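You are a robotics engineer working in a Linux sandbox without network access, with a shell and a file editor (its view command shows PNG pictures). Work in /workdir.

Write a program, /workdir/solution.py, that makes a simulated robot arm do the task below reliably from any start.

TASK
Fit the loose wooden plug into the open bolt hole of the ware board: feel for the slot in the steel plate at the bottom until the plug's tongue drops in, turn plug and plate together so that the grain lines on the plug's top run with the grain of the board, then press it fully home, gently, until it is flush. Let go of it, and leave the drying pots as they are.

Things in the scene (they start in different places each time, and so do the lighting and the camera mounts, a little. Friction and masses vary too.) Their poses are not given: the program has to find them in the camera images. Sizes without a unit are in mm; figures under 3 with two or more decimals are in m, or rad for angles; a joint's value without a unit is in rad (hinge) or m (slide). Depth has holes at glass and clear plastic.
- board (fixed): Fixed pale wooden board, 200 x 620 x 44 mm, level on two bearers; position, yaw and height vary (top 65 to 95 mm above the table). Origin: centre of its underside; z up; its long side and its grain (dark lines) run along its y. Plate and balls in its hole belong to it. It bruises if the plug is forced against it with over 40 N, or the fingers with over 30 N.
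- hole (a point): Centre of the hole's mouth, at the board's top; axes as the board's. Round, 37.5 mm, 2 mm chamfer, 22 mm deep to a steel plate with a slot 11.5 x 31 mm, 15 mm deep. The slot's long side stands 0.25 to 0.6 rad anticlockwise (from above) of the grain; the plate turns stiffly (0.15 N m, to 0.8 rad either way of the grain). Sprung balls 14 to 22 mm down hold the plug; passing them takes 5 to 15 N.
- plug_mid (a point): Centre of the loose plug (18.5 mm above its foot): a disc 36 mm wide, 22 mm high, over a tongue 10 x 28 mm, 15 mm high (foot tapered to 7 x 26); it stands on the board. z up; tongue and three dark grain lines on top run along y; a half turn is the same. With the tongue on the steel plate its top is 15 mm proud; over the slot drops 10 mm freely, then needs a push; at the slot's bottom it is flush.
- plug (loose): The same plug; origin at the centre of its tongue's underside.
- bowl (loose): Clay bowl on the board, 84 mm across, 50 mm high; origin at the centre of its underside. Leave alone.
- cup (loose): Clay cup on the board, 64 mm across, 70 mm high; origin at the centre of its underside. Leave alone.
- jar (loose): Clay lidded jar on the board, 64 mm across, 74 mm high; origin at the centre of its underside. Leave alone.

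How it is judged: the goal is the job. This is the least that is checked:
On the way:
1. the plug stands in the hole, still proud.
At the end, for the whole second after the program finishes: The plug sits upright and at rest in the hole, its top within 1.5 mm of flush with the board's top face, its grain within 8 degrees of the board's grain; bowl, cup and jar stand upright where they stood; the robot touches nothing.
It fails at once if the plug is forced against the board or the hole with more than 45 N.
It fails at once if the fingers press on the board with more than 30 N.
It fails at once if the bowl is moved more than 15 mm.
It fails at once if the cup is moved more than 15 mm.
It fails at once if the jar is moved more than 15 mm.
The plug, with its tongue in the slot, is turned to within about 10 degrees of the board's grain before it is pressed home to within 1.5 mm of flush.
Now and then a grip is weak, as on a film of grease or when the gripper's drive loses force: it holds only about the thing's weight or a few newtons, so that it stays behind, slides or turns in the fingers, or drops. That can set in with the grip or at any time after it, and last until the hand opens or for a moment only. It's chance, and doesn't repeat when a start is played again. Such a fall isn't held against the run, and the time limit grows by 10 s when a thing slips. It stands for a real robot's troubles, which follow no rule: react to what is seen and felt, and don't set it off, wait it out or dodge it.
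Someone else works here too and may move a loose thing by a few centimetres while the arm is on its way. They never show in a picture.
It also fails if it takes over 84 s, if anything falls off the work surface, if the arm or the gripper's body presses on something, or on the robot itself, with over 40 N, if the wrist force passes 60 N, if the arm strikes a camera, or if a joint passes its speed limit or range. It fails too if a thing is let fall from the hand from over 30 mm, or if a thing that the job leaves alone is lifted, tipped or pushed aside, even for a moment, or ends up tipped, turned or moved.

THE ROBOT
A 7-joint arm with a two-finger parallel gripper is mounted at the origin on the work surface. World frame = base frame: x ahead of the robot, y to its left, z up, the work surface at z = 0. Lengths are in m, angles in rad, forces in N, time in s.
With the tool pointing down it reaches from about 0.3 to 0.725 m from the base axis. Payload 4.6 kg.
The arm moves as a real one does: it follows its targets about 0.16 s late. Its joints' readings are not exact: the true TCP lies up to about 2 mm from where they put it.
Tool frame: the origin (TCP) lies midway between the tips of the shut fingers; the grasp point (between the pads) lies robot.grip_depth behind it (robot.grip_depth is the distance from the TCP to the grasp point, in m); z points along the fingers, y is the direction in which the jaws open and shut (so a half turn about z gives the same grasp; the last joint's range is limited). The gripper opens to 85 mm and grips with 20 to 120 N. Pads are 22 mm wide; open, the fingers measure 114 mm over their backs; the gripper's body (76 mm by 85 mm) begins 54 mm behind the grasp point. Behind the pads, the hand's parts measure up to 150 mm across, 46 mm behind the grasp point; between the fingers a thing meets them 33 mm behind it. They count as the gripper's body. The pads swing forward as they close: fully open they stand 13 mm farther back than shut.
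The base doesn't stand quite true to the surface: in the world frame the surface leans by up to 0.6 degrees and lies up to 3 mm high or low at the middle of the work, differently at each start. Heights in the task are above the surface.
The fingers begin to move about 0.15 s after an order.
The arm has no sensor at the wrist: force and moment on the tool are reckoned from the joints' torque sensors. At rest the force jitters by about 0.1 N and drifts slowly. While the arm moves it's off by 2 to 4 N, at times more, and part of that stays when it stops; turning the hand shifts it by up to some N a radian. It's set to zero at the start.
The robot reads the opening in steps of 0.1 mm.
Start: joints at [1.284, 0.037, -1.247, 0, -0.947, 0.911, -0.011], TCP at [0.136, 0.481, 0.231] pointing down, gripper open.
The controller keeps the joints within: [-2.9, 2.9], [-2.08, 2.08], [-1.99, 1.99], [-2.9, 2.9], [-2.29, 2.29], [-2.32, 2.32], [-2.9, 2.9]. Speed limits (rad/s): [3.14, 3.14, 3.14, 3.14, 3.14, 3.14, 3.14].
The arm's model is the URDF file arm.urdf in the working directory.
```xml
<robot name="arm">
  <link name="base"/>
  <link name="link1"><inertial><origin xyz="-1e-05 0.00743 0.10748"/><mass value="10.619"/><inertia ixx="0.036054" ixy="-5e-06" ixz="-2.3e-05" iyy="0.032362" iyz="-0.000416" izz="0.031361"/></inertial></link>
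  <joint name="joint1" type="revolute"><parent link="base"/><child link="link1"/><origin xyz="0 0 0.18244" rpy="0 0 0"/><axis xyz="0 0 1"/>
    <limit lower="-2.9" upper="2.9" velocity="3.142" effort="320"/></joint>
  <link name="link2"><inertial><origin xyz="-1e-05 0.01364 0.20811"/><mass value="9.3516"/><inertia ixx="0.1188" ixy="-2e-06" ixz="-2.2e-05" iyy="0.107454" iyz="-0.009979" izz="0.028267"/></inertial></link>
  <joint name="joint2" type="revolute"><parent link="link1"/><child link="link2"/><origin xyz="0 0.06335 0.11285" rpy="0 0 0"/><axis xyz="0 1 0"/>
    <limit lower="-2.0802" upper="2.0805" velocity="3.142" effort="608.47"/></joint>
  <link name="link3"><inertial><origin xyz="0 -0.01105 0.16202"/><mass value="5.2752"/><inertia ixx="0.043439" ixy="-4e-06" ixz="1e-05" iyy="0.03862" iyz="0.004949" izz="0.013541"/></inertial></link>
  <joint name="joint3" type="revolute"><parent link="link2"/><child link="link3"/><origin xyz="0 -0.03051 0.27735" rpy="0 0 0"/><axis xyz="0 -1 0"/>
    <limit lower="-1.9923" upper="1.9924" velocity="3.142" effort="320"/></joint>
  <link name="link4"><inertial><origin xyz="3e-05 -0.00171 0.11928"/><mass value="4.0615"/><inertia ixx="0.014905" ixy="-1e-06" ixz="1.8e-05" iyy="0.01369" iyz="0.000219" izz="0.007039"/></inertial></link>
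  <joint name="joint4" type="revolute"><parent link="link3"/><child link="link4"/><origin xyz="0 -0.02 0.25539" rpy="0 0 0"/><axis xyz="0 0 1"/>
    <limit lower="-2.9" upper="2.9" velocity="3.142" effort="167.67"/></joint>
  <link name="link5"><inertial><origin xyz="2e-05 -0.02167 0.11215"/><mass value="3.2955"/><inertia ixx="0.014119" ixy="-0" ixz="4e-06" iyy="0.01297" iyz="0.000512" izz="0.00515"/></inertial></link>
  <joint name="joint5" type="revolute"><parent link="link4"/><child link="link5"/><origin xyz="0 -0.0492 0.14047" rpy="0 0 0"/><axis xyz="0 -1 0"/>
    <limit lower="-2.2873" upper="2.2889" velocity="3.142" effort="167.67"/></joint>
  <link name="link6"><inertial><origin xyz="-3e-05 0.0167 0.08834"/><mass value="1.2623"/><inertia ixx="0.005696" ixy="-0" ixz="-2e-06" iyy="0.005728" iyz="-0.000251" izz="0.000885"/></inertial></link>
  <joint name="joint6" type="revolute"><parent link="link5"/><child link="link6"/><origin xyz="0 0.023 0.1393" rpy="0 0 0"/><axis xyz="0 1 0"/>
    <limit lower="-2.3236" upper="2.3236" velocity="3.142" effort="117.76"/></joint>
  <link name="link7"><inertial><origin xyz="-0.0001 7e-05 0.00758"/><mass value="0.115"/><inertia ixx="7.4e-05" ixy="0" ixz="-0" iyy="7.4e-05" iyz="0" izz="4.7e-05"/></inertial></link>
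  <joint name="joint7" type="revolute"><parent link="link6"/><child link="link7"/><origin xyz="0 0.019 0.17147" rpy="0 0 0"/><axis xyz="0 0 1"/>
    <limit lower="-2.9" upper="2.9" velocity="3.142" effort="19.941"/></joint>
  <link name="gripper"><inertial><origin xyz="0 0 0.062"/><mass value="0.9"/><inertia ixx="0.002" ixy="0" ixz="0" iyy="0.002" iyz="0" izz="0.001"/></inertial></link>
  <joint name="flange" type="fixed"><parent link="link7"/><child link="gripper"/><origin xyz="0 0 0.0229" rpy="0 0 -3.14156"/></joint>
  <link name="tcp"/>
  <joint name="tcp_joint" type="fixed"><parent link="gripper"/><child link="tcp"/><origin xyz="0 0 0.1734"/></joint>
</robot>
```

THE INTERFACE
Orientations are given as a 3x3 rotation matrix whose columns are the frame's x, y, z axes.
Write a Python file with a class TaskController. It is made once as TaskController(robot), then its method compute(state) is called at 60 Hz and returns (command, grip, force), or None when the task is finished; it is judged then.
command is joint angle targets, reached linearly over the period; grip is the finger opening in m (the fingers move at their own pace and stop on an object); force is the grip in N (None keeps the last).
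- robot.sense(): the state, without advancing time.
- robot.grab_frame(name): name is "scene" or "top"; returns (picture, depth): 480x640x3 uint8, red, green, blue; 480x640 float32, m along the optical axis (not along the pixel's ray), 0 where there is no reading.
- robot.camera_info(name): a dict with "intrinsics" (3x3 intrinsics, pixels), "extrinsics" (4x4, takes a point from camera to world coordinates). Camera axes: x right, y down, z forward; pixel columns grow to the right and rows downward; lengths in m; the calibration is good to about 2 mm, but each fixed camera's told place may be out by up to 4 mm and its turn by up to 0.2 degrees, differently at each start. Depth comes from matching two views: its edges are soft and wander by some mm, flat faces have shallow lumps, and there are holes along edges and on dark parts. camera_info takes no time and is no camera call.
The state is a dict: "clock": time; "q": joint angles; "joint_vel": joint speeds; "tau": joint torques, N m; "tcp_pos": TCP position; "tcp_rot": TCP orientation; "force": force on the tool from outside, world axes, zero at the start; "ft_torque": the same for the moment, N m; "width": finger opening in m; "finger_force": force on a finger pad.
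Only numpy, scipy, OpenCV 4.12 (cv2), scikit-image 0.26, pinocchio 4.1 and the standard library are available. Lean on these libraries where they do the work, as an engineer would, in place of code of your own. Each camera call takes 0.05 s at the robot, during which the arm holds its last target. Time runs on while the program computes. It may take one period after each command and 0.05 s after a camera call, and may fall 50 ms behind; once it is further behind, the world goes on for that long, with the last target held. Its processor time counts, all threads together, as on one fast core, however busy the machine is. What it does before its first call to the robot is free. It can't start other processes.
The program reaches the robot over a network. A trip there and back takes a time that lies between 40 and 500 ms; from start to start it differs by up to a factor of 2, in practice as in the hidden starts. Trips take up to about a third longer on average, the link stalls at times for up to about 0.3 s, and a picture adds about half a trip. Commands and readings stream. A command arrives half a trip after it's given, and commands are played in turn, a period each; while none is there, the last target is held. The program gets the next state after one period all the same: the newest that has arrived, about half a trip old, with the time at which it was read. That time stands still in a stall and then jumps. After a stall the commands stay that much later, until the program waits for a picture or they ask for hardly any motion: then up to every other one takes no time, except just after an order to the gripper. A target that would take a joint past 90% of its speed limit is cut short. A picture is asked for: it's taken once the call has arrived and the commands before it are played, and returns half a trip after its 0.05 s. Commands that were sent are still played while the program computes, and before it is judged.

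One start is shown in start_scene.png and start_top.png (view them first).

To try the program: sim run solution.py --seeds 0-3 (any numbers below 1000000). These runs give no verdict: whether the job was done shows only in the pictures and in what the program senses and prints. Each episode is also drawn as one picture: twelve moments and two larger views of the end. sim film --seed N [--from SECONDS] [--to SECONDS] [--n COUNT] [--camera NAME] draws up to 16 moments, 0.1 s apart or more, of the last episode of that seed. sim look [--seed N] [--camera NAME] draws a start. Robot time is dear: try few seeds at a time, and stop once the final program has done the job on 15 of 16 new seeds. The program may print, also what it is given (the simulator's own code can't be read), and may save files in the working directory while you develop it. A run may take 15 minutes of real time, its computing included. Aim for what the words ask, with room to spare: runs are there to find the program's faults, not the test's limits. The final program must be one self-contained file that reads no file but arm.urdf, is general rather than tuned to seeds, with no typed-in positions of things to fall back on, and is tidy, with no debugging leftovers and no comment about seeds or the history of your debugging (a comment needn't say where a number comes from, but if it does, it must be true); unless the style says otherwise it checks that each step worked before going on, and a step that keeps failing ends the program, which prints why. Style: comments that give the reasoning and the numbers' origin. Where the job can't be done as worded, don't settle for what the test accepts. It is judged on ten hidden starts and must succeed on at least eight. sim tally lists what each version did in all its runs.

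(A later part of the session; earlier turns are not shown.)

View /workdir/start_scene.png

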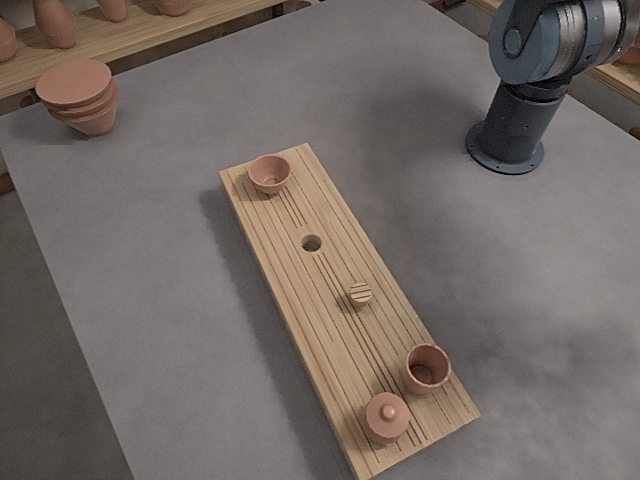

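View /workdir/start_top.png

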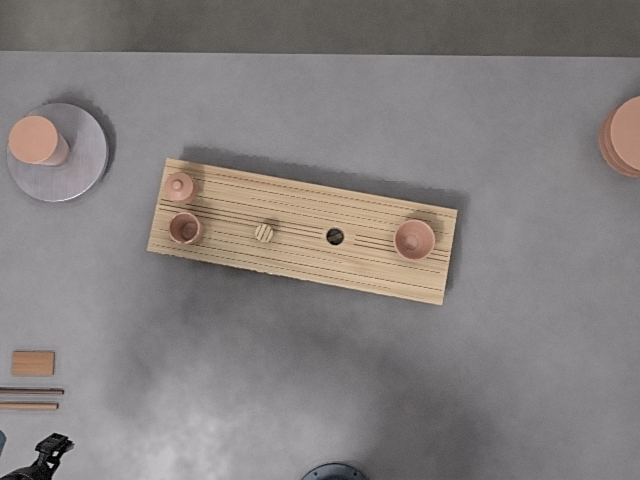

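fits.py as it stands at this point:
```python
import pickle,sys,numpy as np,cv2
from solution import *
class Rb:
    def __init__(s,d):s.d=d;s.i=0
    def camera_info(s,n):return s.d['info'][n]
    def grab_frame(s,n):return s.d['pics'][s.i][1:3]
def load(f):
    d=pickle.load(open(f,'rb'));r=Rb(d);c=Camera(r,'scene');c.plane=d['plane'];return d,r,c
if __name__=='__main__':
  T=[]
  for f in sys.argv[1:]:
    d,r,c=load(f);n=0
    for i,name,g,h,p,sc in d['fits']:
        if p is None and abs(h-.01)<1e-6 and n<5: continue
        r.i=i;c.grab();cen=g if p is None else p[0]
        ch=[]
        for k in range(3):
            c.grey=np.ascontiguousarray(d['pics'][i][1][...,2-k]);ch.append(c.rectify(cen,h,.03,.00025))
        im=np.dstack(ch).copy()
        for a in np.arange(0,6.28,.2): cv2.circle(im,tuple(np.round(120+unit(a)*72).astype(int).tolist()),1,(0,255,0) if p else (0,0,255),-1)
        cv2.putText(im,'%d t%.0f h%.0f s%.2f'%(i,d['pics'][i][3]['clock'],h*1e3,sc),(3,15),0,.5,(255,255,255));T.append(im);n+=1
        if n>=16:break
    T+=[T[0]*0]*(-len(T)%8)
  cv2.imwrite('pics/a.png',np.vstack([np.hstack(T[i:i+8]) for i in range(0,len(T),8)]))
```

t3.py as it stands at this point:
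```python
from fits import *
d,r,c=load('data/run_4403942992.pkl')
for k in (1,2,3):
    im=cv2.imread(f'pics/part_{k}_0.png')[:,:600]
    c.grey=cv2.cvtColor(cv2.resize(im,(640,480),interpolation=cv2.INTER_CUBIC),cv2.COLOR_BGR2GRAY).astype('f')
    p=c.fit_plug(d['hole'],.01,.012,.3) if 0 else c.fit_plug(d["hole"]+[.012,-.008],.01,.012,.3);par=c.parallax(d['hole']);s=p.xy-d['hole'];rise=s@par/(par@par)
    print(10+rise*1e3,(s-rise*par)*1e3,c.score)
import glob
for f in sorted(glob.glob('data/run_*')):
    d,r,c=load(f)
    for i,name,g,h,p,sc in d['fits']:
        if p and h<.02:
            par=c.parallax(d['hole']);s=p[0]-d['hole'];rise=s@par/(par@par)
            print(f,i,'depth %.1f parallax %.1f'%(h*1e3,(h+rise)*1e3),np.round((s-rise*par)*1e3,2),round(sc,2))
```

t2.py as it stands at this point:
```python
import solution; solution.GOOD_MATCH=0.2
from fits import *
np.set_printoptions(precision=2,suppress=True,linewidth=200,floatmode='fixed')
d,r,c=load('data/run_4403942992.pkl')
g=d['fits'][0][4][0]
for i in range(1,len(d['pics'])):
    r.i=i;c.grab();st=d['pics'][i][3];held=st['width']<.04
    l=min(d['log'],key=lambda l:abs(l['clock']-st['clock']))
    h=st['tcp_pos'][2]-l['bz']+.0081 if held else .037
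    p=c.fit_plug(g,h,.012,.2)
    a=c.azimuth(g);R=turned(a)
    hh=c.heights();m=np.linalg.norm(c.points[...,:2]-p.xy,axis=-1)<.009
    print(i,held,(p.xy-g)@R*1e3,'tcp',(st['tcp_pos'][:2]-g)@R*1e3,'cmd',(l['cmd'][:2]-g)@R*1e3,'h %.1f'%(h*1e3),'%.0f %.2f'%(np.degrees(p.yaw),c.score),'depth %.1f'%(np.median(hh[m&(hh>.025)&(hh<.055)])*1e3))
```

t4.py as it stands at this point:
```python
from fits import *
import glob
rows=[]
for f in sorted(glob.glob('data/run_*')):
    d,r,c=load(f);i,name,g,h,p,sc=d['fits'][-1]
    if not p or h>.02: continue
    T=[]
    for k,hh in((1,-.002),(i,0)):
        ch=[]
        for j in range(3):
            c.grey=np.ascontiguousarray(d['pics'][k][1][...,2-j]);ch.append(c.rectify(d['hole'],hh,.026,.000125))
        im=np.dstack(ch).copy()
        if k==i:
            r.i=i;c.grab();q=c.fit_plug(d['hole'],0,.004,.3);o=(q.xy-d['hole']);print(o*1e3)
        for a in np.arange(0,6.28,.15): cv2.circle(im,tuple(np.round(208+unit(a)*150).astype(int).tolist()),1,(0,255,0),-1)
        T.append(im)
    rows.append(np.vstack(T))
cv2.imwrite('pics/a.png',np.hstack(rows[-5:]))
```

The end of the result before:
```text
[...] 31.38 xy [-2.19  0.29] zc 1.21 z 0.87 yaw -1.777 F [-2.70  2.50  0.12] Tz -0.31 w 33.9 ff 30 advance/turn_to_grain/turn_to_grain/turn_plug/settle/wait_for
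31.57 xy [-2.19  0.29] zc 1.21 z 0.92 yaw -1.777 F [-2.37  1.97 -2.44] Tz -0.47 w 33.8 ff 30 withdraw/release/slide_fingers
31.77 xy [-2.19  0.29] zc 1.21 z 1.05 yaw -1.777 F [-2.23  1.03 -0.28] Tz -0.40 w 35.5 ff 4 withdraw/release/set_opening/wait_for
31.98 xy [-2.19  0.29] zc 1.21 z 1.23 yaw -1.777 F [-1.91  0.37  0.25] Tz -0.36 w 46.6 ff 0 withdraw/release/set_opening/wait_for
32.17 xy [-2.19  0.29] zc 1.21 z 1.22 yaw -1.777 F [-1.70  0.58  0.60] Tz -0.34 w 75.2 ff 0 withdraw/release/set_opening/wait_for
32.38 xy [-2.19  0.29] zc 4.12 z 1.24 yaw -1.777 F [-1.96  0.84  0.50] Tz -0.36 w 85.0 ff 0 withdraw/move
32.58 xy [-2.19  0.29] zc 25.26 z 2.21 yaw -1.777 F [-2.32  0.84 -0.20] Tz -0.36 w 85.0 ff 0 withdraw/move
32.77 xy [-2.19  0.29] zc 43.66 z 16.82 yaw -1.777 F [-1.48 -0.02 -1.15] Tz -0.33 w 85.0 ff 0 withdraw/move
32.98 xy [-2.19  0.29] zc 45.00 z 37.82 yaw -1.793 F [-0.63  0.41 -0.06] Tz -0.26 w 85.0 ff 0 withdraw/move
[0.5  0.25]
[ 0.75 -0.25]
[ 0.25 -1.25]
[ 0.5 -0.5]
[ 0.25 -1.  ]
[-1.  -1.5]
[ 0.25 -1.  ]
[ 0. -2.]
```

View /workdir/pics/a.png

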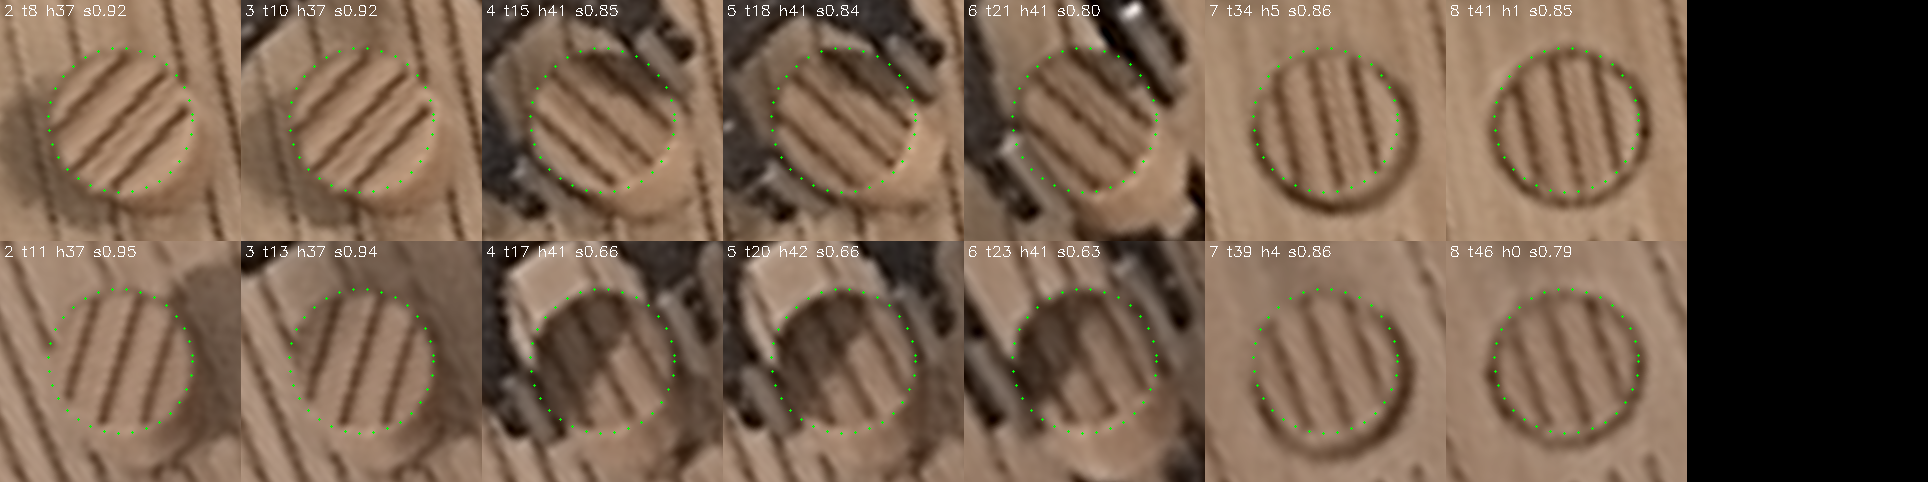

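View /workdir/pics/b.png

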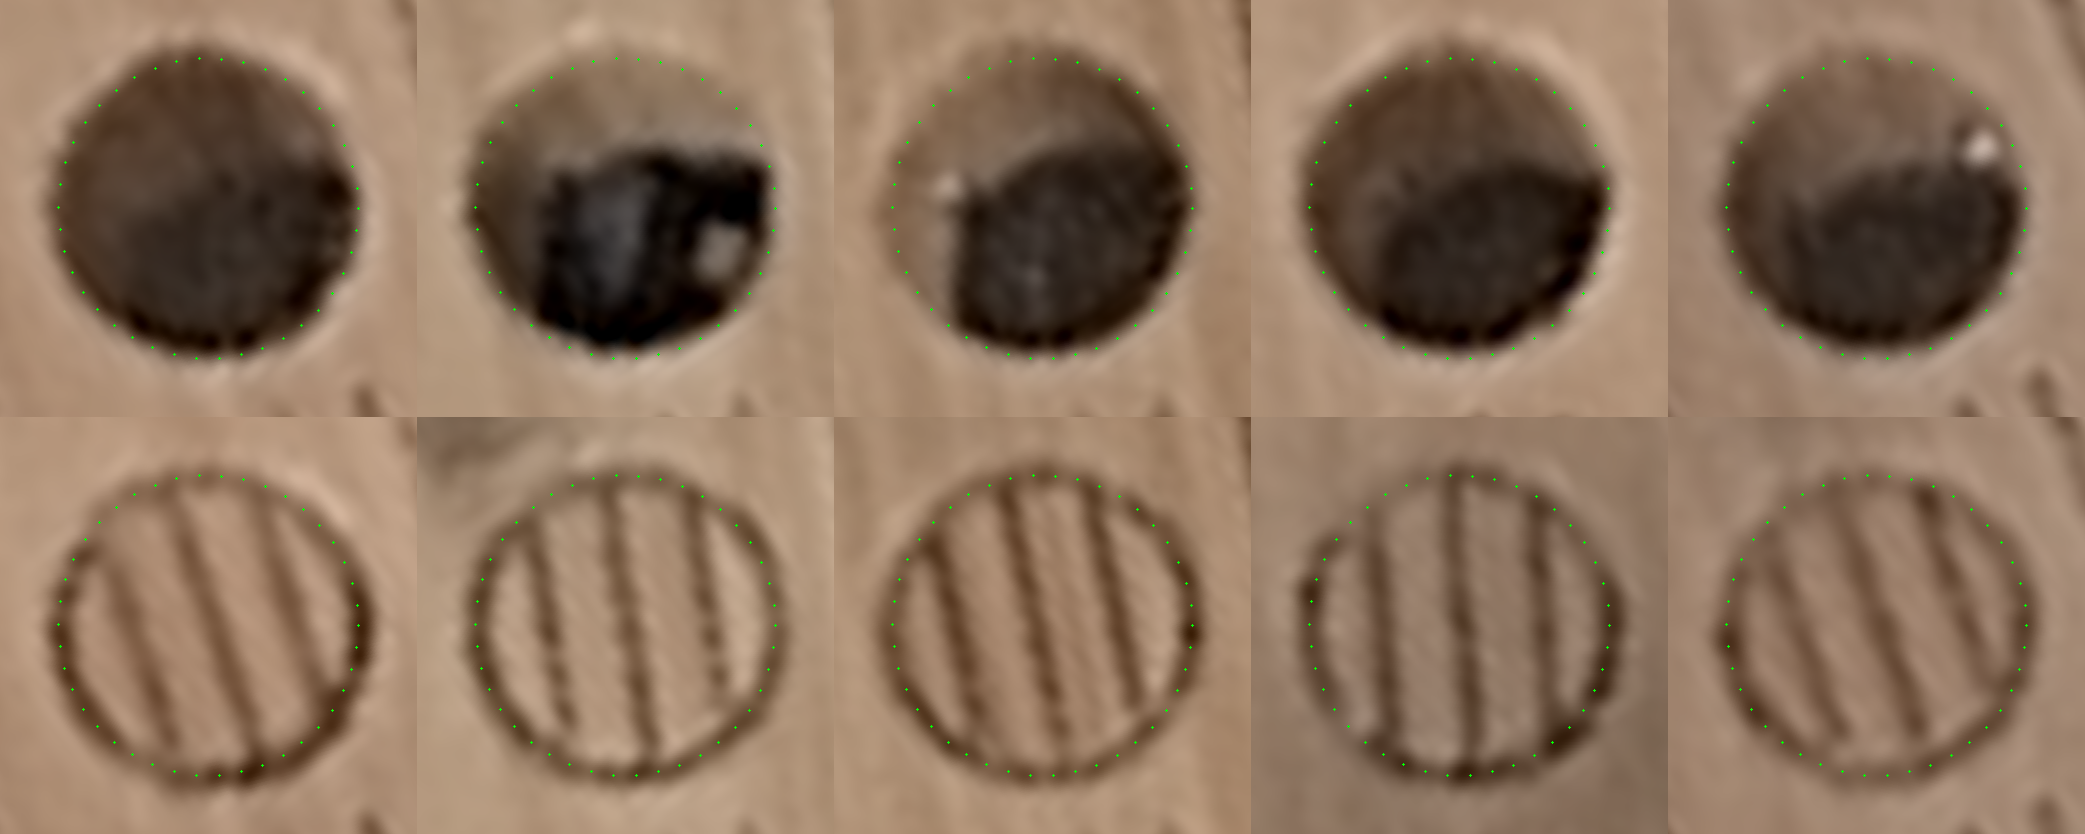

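```bash
cd /workdir; cat > t6.py <<'E'
from fits import *
import glob
T=[]
for f in sorted(glob.glob('data/run_*')):
    if '4403942992' in f: continue
    d,r,c=load(f)
    F=[x for x in d['fits'] if x[4] and .0375<x[3]<.045]
    for i,name,g,h,p,sc in (F[0],F[-1]):
        ch=[]
        for k in range(3):
            c.grey=np.ascontiguousarray(d['pics'][i][1][...,2-k]);ch.append(c.rectify(p[0],h,.03,.000125))
        im=np.dstack(ch).copy()
        a=p[1] if np.cos(p[1]-c.azimuth(p[0]))>0 else p[1]+np.pi
        im=cv2.warpAffine(im,cv2.getRotationMatrix2D((240,240),np.degrees(a)-90,1),(481,481))[40:440,40:440]
        im=(255*(im/255.)**.8).astype('uint8')
        for a in np.arange(0,6.28,.3): cv2.circle(im,tuple(np.round(200+unit(a)*144).astype(int).tolist()),1,(0,255,0),-1)
        cv2.putText(im,f[-10:-4]+' %d'%i,(3,15),0,.5,(255,255,255));T.append(im)
T+=[T[0]*0]*(-len(T)%4)
cv2.imwrite('pics/a.png',np.vstack([np.hstack(T[i:i+4]) for i in range(0,len(T),4)]))
E
python t6.py
```

View /workdir/pics/a.png

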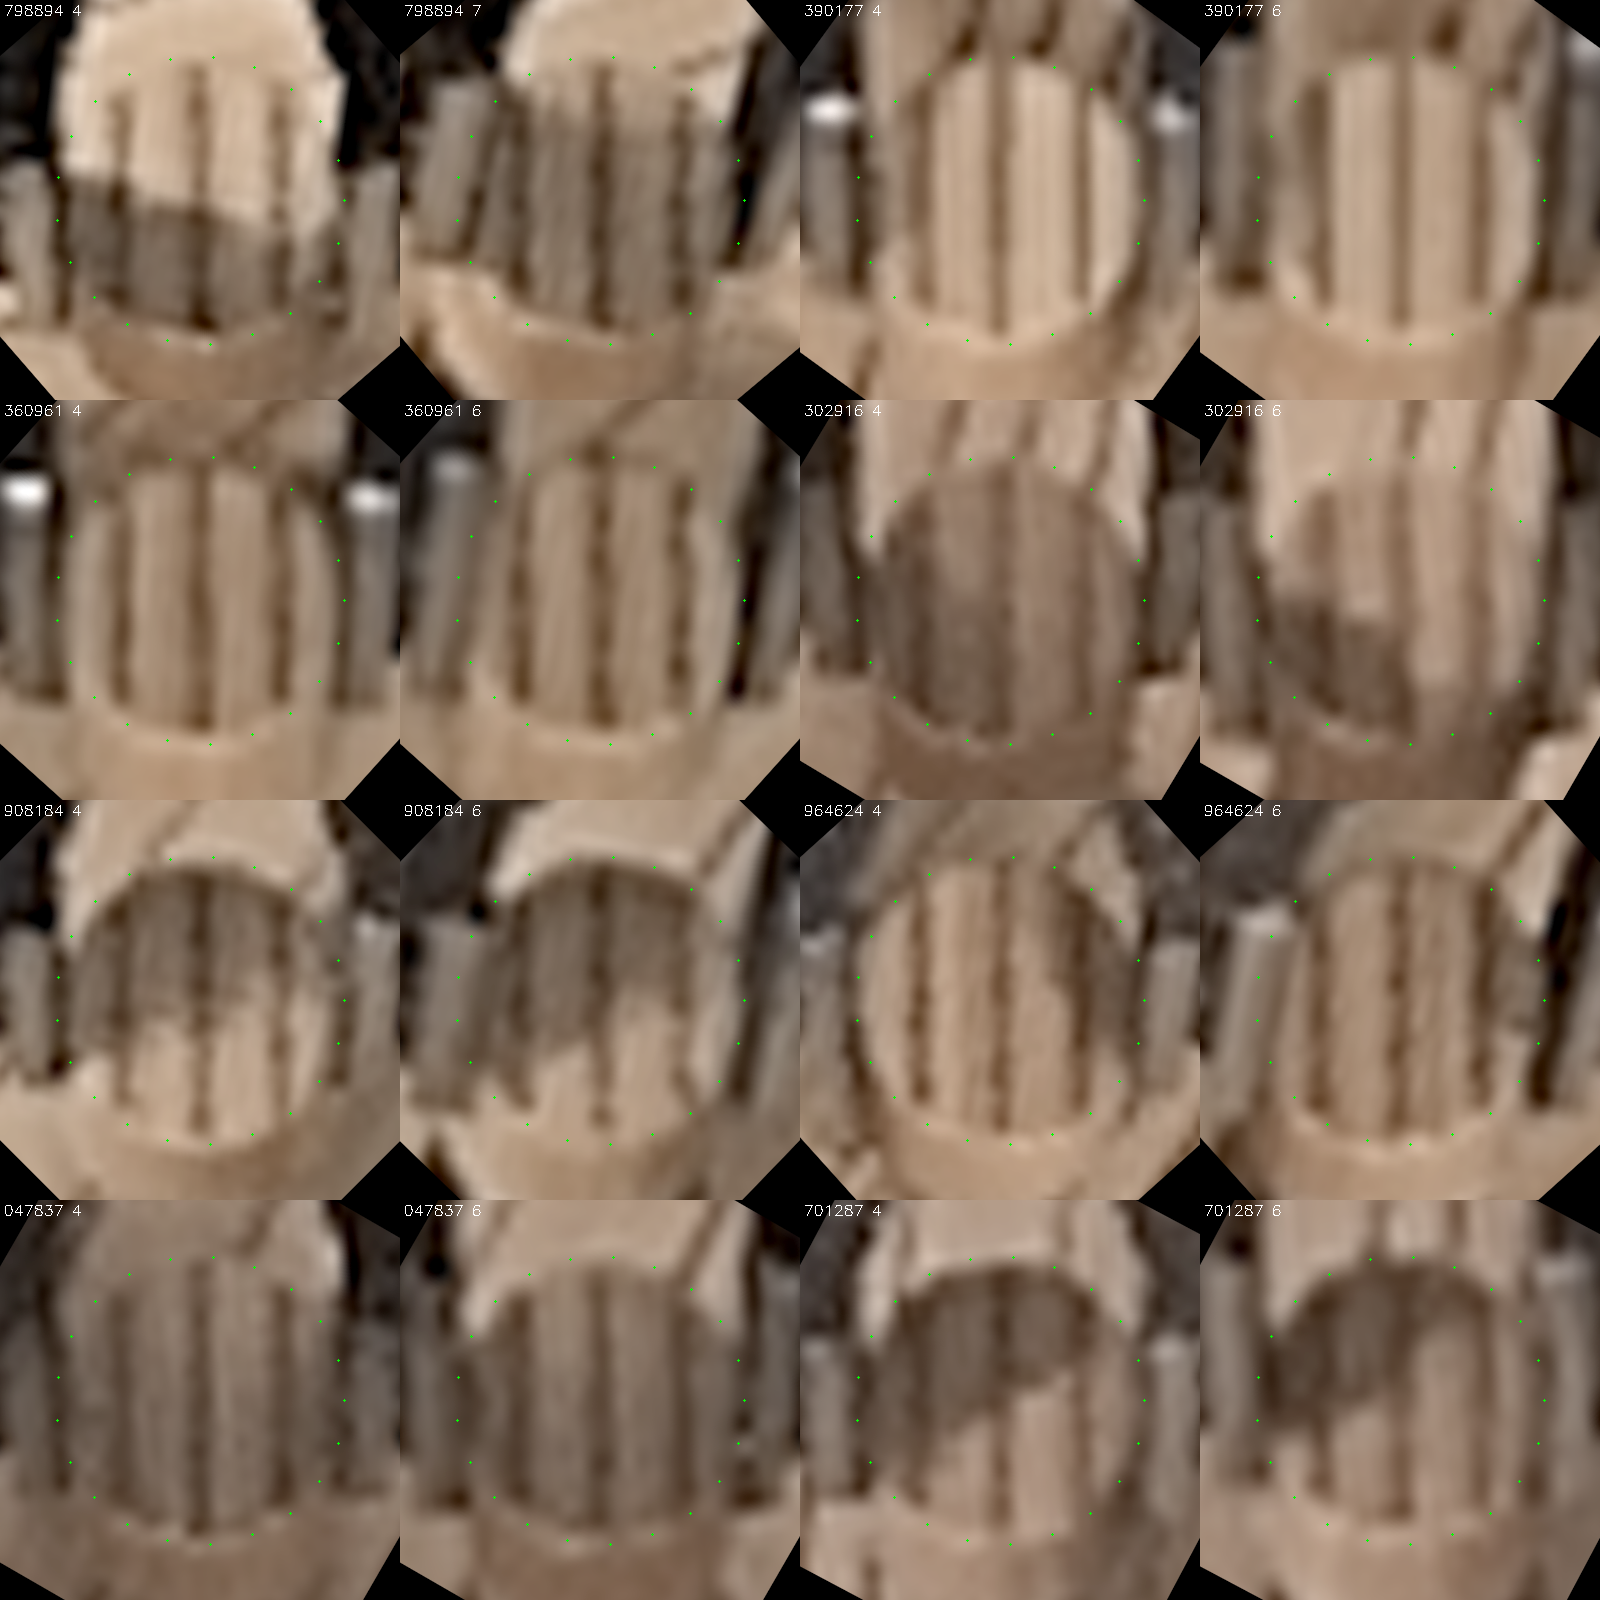

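```bash
cd /workdir; cat > t7.py <<'E'
from fits import *
import glob
TRUE={'798894':(-.5,.63),'390177':(-2.77,1.99),'360961':(.23,1.49),'302916':(-2.87,.25),'701287':(-4.01,.34),'908184':(.36,0),'047837':(2.1,2.22),'964624':(-4.27,-1.)}
def samples():
  for f in sorted(glob.glob('data/run_*')):
    if f[-10:-4] not in TRUE: continue
    d,r,c=load(f)
    for i,p in enumerate(d['pics']):
        st=p[3]
        if i>1 and st['width']>.084:
            l=min(d['log'],key=lambda l:abs(l['clock']-st['clock']))
            yield f[-10:-4],i,c,p,st['tcp_pos'][:2],st['tcp_pos'][2]-l['bz'],heading(st['tcp_rot']),np.array(TRUE[f[-10:-4]])*1e-3
if __name__=='__main__':
  T=[]
  for n,i,c,p,xy,h,yaw,b in samples():
    if i>3: continue
    ch=[]
    for k in range(3):
        c.grey=np.ascontiguousarray(p[1][...,2-k]);ch.append(c.rectify(xy+b,h+.013,.08,.00025))
    im=np.dstack(ch).copy()
    a=yaw if np.cos(yaw-c.azimuth(xy))>0 else yaw+np.pi
    im=cv2.warpAffine(im,cv2.getRotationMatrix2D((320,320),np.degrees(a)-90,1),(641,641))[220:420,60:580]
    f=im.astype('f');w=np.clip((f[...,2]-f[...,0])*4,0,255).astype('uint8')
    im=np.hstack([im,np.dstack([w]*3)])
    for o in(0,520):
      for s in(-1,1): cv2.rectangle(im,(o+260+s*170,56),(o+260+s*200,144),(0,255,0),1)
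    cv2.putText(im,n+' %d h%.0f'%(i,h*1e3),(200,15),0,.5,(255,255,255));T.append(im)
  cv2.imwrite('pics/a.png',np.vstack([np.hstack(T[i:i+2]) for i in range(0,len(T),2)]))
E
python t7.py
```

View /workdir/pics/a.png

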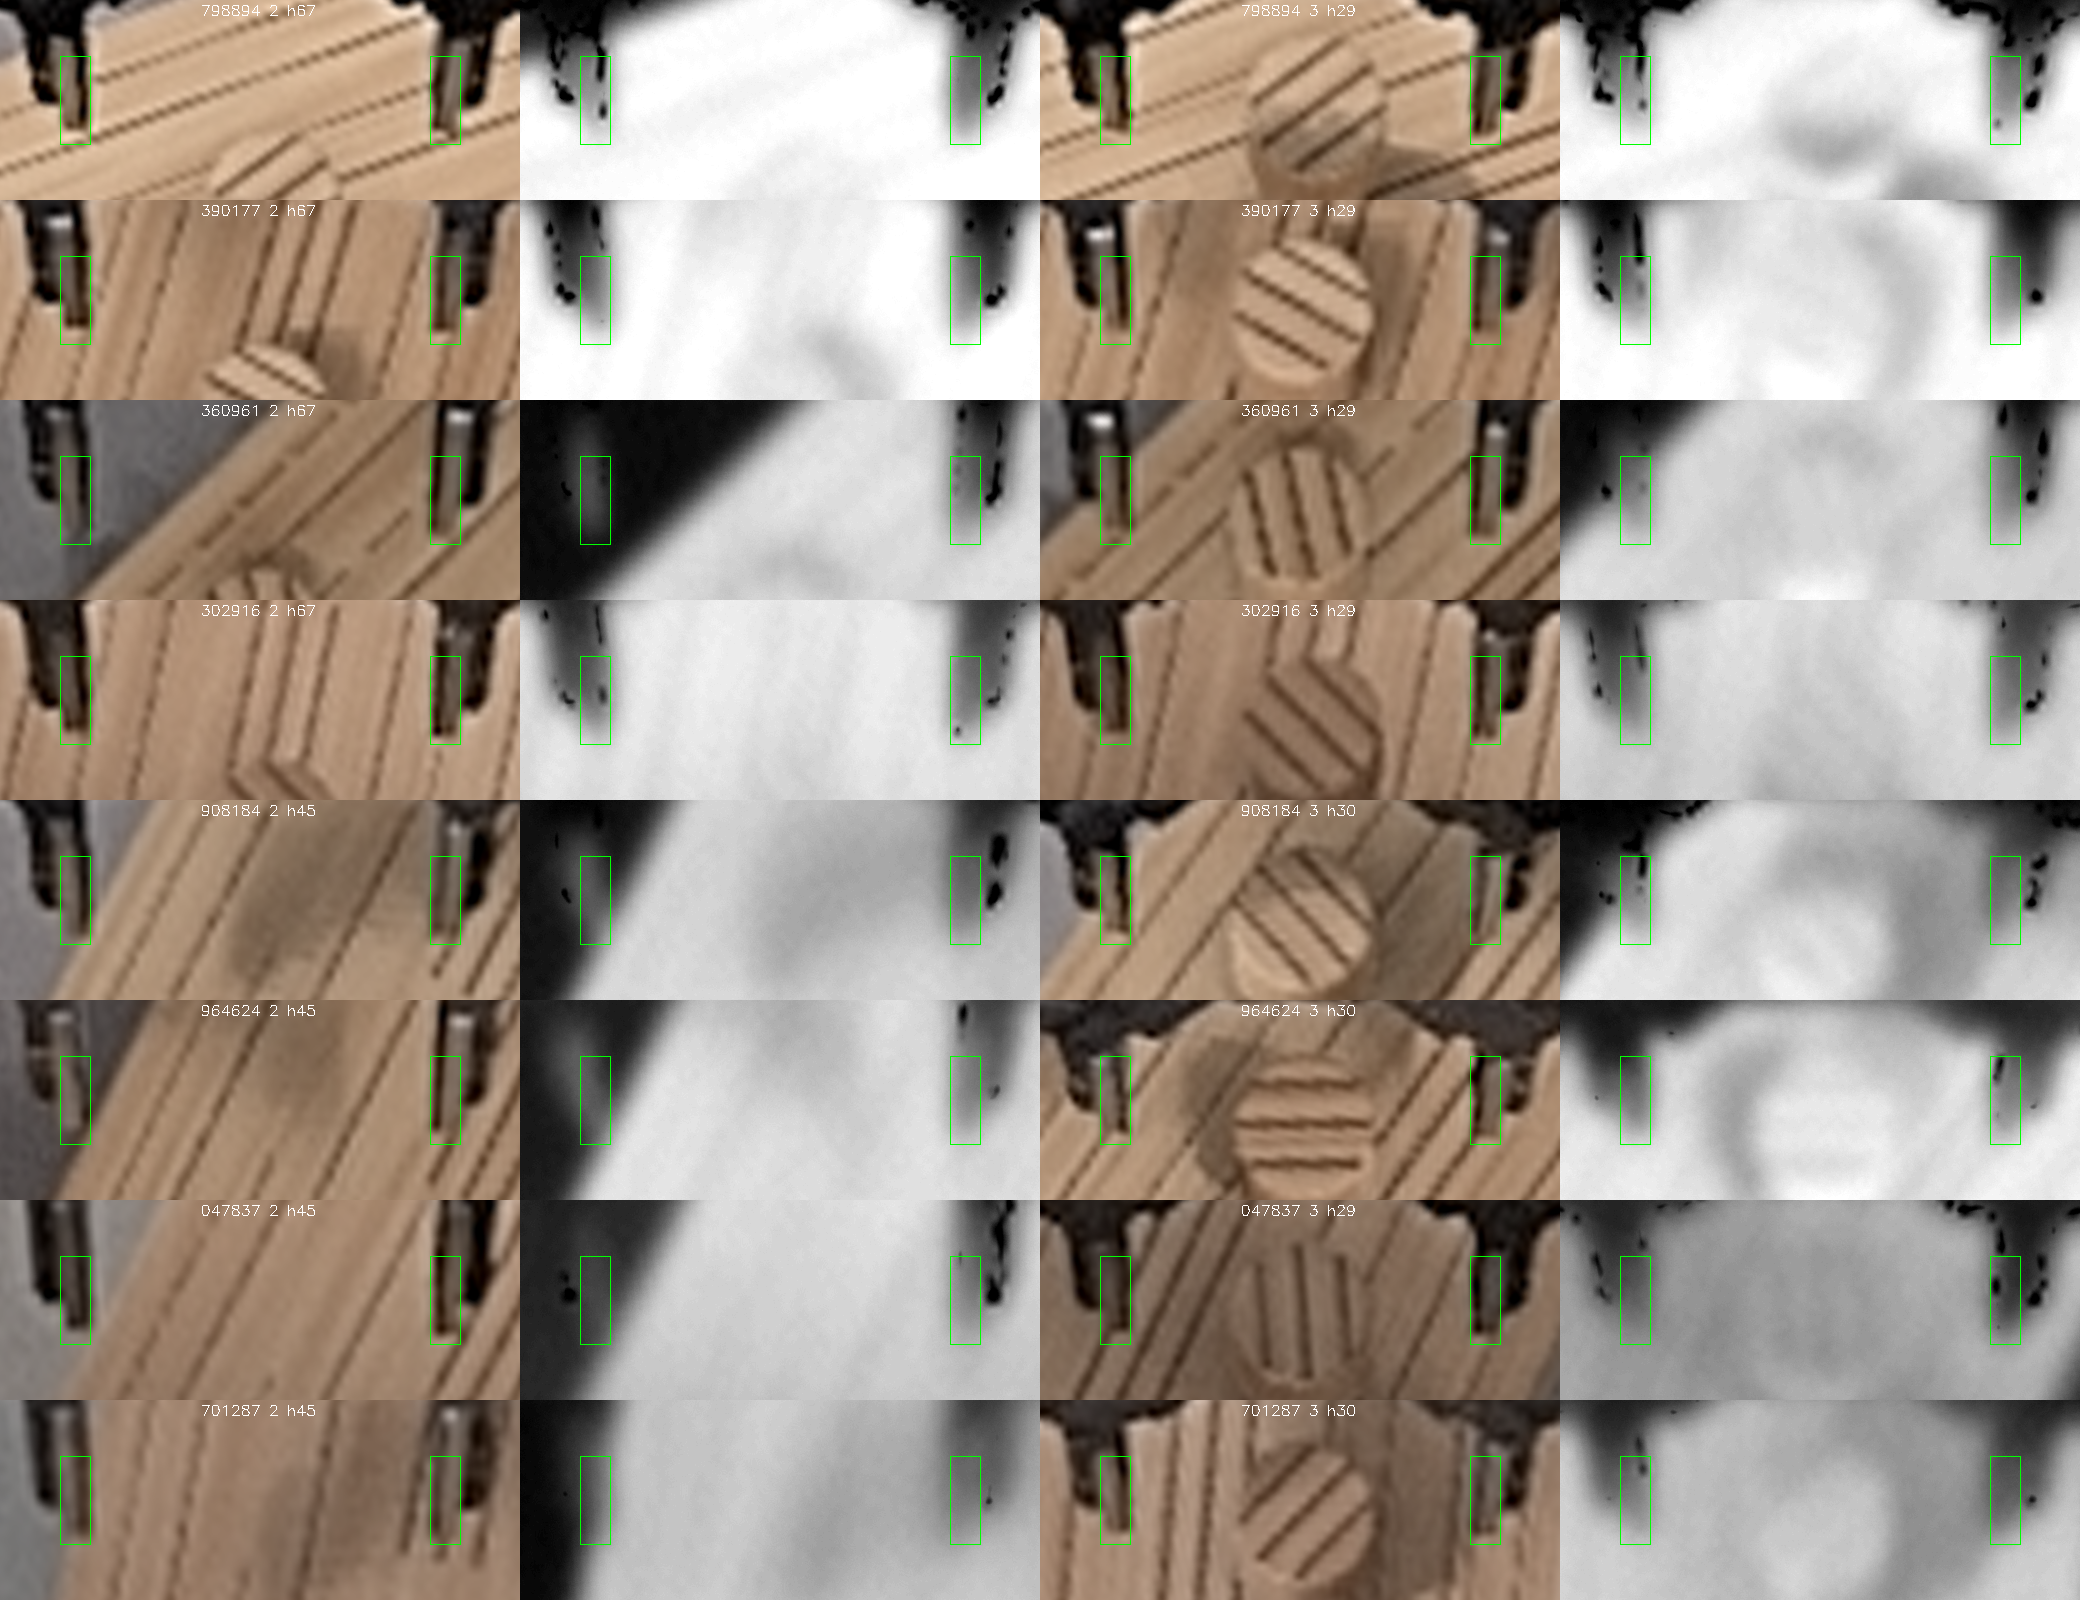

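```bash
cd /workdir; cat > t8.py <<'E'
from t7 import *
np.set_printoptions(precision=2,suppress=True,linewidth=250,floatmode='fixed')
acc=[]
for n,i,c,p,xy,h,yaw,b in samples():
    if i!=3: continue
    c.grey=cv2.cvtColor(p[1],cv2.COLOR_RGB2GRAY).astype('f')
    im=c.rectify(xy+b,h+.013,.08,.00025)
    a=yaw if np.cos(yaw-c.azimuth(xy))>0 else yaw+np.pi
    im=cv2.warpAffine(im,cv2.getRotationMatrix2D((320,320),np.degrees(a)-90,1),(641,641))
    im/=np.median(im[300:400,100:540]);acc+=[im,im[:,::-1]]
m=np.mean(acc,0)[220:401,460:581]
print('   ',np.arange(35,66,1))
for k in range(0,181,4): print('%3d'%(k/4-25),' '.join('%2d'%min(99,v*90) for v in m[k,::4]))
E
python t8.py
```

```text
    [35 36 37 38 39 40 41 42 43 44 45 46 47 48 49 50 51 52 53 54 55 56 57 58 59 60 61 62 63 64 65]
-25 32 29 32 39 43 44 41 35 29 25 22 20 22 24 24 23 23 24 23 23 23 25 24 21 21 23 24 25 27 28 28
-24 35 34 38 43 46 47 45 40 34 27 21 19 21 22 23 23 23 23 23 24 25 26 24 22 23 24 26 27 29 28 28
-23 37 39 43 48 52 52 50 46 39 30 22 18 19 20 22 23 24 23 23 24 25 24 23 23 25 26 28 30 30 30 31
-22 43 44 48 56 62 63 60 53 43 32 22 18 20 22 25 26 26 25 24 24 23 22 22 24 27 28 31 34 35 36 39
-21 54 54 61 71 79 79 74 62 47 33 21 17 22 27 30 30 29 28 27 24 22 21 22 23 27 29 33 40 44 47 53
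-20 68 69 77 85 91 90 86 74 56 38 21 15 24 31 33 33 30 29 28 24 21 20 21 22 28 33 41 51 59 63 70
-19 77 79 86 92 95 95 94 86 69 45 21 15 26 34 35 34 30 27 25 22 20 19 19 20 31 44 58 68 74 77 84
-18 81 83 87 90 93 96 99 94 78 50 22 17 31 38 39 38 33 27 24 22 21 19 17 20 36 60 78 84 86 87 89
-17 86 85 85 87 90 94 98 95 79 50 23 20 35 42 43 43 37 31 25 22 21 18 16 22 45 72 90 93 93 91 91
-16 91 89 88 90 92 96 99 96 79 49 23 22 35 42 43 43 40 34 27 23 20 16 17 28 54 81 95 98 97 93 92
-15 96 95 95 96 97 99 99 99 79 46 22 22 33 39 42 41 38 33 26 22 19 15 19 36 65 89 99 99 99 94 91
-14 99 99 99 99 99 99 99 99 77 43 21 23 33 39 42 41 37 31 25 20 17 15 21 43 73 94 99 99 98 94 91
-13 98 99 99 99 99 99 99 99 75 41 20 24 37 44 47 46 42 34 25 20 16 15 23 47 78 97 99 99 97 94 91
-12 95 98 99 99 99 99 99 97 72 39 20 28 43 52 54 52 47 39 28 20 16 13 23 49 80 99 99 99 97 94 91
-11 94 97 98 97 96 99 99 94 70 37 20 30 49 59 62 60 54 43 30 21 16 14 25 54 83 99 99 99 98 96 93
-10 95 96 96 94 95 99 99 92 68 36 20 33 52 63 67 67 60 47 30 20 16 16 31 60 85 99 99 99 97 95 93
 -9 96 96 94 93 95 99 99 92 67 34 22 38 56 66 70 70 63 46 27 17 14 17 36 65 89 99 99 97 94 93 92
 -8 97 97 96 95 95 99 99 91 64 32 24 42 59 68 71 69 60 44 25 15 14 20 40 71 94 99 99 95 93 92 92
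 -7 97 98 97 96 96 99 99 89 61 32 26 44 61 70 72 68 58 41 25 17 17 25 47 78 98 99 99 95 93 93 92
 -6 96 97 97 96 96 99 99 88 60 31 28 46 63 71 72 67 56 40 26 20 20 30 54 82 99 99 99 96 95 94 94
 -5 94 95 97 97 97 99 99 88 59 30 28 48 65 73 73 67 55 39 28 24 22 32 57 84 99 99 99 96 95 95 94
 -4 92 95 97 97 97 98 98 89 59 29 28 48 67 74 74 67 53 36 26 23 21 31 59 86 99 99 99 96 95 95 94
 -3 90 94 97 98 98 98 99 91 60 29 28 49 68 75 74 66 50 30 19 17 16 30 61 88 99 99 99 96 94 94 94
 -2 89 93 97 97 98 99 99 90 59 30 30 51 70 75 73 64 45 23 10  9 10 30 64 91 99 99 98 95 93 92 93
 -1 88 92 96 97 99 99 99 90 59 32 33 55 71 75 71 61 39 16  5  5 11 34 69 95 99 99 96 94 92 91 92
  0 86 89 93 95 99 99 99 89 59 33 36 57 72 74 69 57 35 13  5 11 25 51 80 99 99 99 94 92 91 90 92
  1 86 87 90 93 98 99 99 90 59 32 35 58 71 72 67 56 37 19 14 26 48 74 92 99 99 97 93 91 90 91 93
  2 87 87 89 92 96 99 99 89 57 30 35 59 69 69 67 62 52 42 41 53 74 91 99 99 99 97 93 90 89 92 95
  3 88 88 89 92 96 99 99 88 57 32 38 60 68 68 71 76 77 77 78 84 94 99 99 99 98 96 92 88 88 92 97
  4 89 89 91 93 96 99 99 87 58 34 40 61 66 67 75 88 99 99 99 99 99 99 99 99 98 95 92 88 89 94 98
  5 91 91 92 94 96 99 99 86 57 34 41 60 63 65 75 91 99 99 99 99 99 99 99 99 97 95 92 90 91 95 97
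  6 93 93 92 93 96 99 99 85 55 33 41 57 58 61 74 91 99 99 99 99 99 99 99 98 95 94 93 92 93 95 95
  7 96 95 93 93 95 99 99 84 57 38 46 60 60 64 77 92 99 99 99 99 99 99 97 94 94 94 95 95 95 95 94
  8 97 96 93 92 94 98 98 88 69 59 66 74 73 74 83 95 99 99 99 99 99 97 93 91 92 94 96 97 97 97 95
  9 97 96 93 92 94 97 98 93 85 84 88 90 88 87 91 97 99 99 99 97 95 93 91 90 92 94 96 98 99 99 97
 10 97 95 93 92 93 96 96 94 94 97 99 99 98 96 96 98 99 99 98 94 92 93 93 93 94 94 95 99 99 99 97
 11 96 95 94 93 93 94 94 93 95 99 99 99 99 99 98 96 95 95 96 94 93 95 97 98 98 96 96 99 99 99 97
 12 95 95 95 95 94 93 92 92 95 99 99 99 99 99 97 95 93 93 95 95 96 98 99 99 99 98 98 99 99 98 95
 13 94 95 96 95 94 92 91 92 93 96 98 98 99 99 98 96 94 93 94 96 97 99 99 99 98 98 99 99 99 98 94
 14 93 95 96 95 93 89 89 92 94 96 97 97 99 99 99 97 95 94 94 96 99 99 99 99 98 99 99 99 98 95 93
 15 92 94 94 93 91 88 87 92 97 99 98 97 99 99 99 97 95 94 94 96 99 99 99 99 98 99 99 97 94 92 93
 16 91 92 91 90 91 89 89 94 99 99 99 99 99 99 99 98 96 94 94 97 99 99 99 99 98 98 98 94 90 92 94
 17 89 91 89 89 91 91 93 96 99 99 99 99 98 97 98 98 97 95 96 98 99 99 99 97 95 95 95 92 90 94 97
 18 88 90 89 89 91 92 93 95 99 99 99 99 97 96 97 98 98 98 97 98 98 99 97 93 91 92 93 93 94 98 99
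 19 87 88 90 91 93 94 93 94 96 98 98 98 97 96 96 97 99 99 98 97 97 98 94 90 89 90 93 97 99 99 99
 20 87 88 91 92 94 96 95 94 94 94 95 97 97 96 96 97 99 99 97 96 98 98 93 89 89 91 96 99 99 99 99
```

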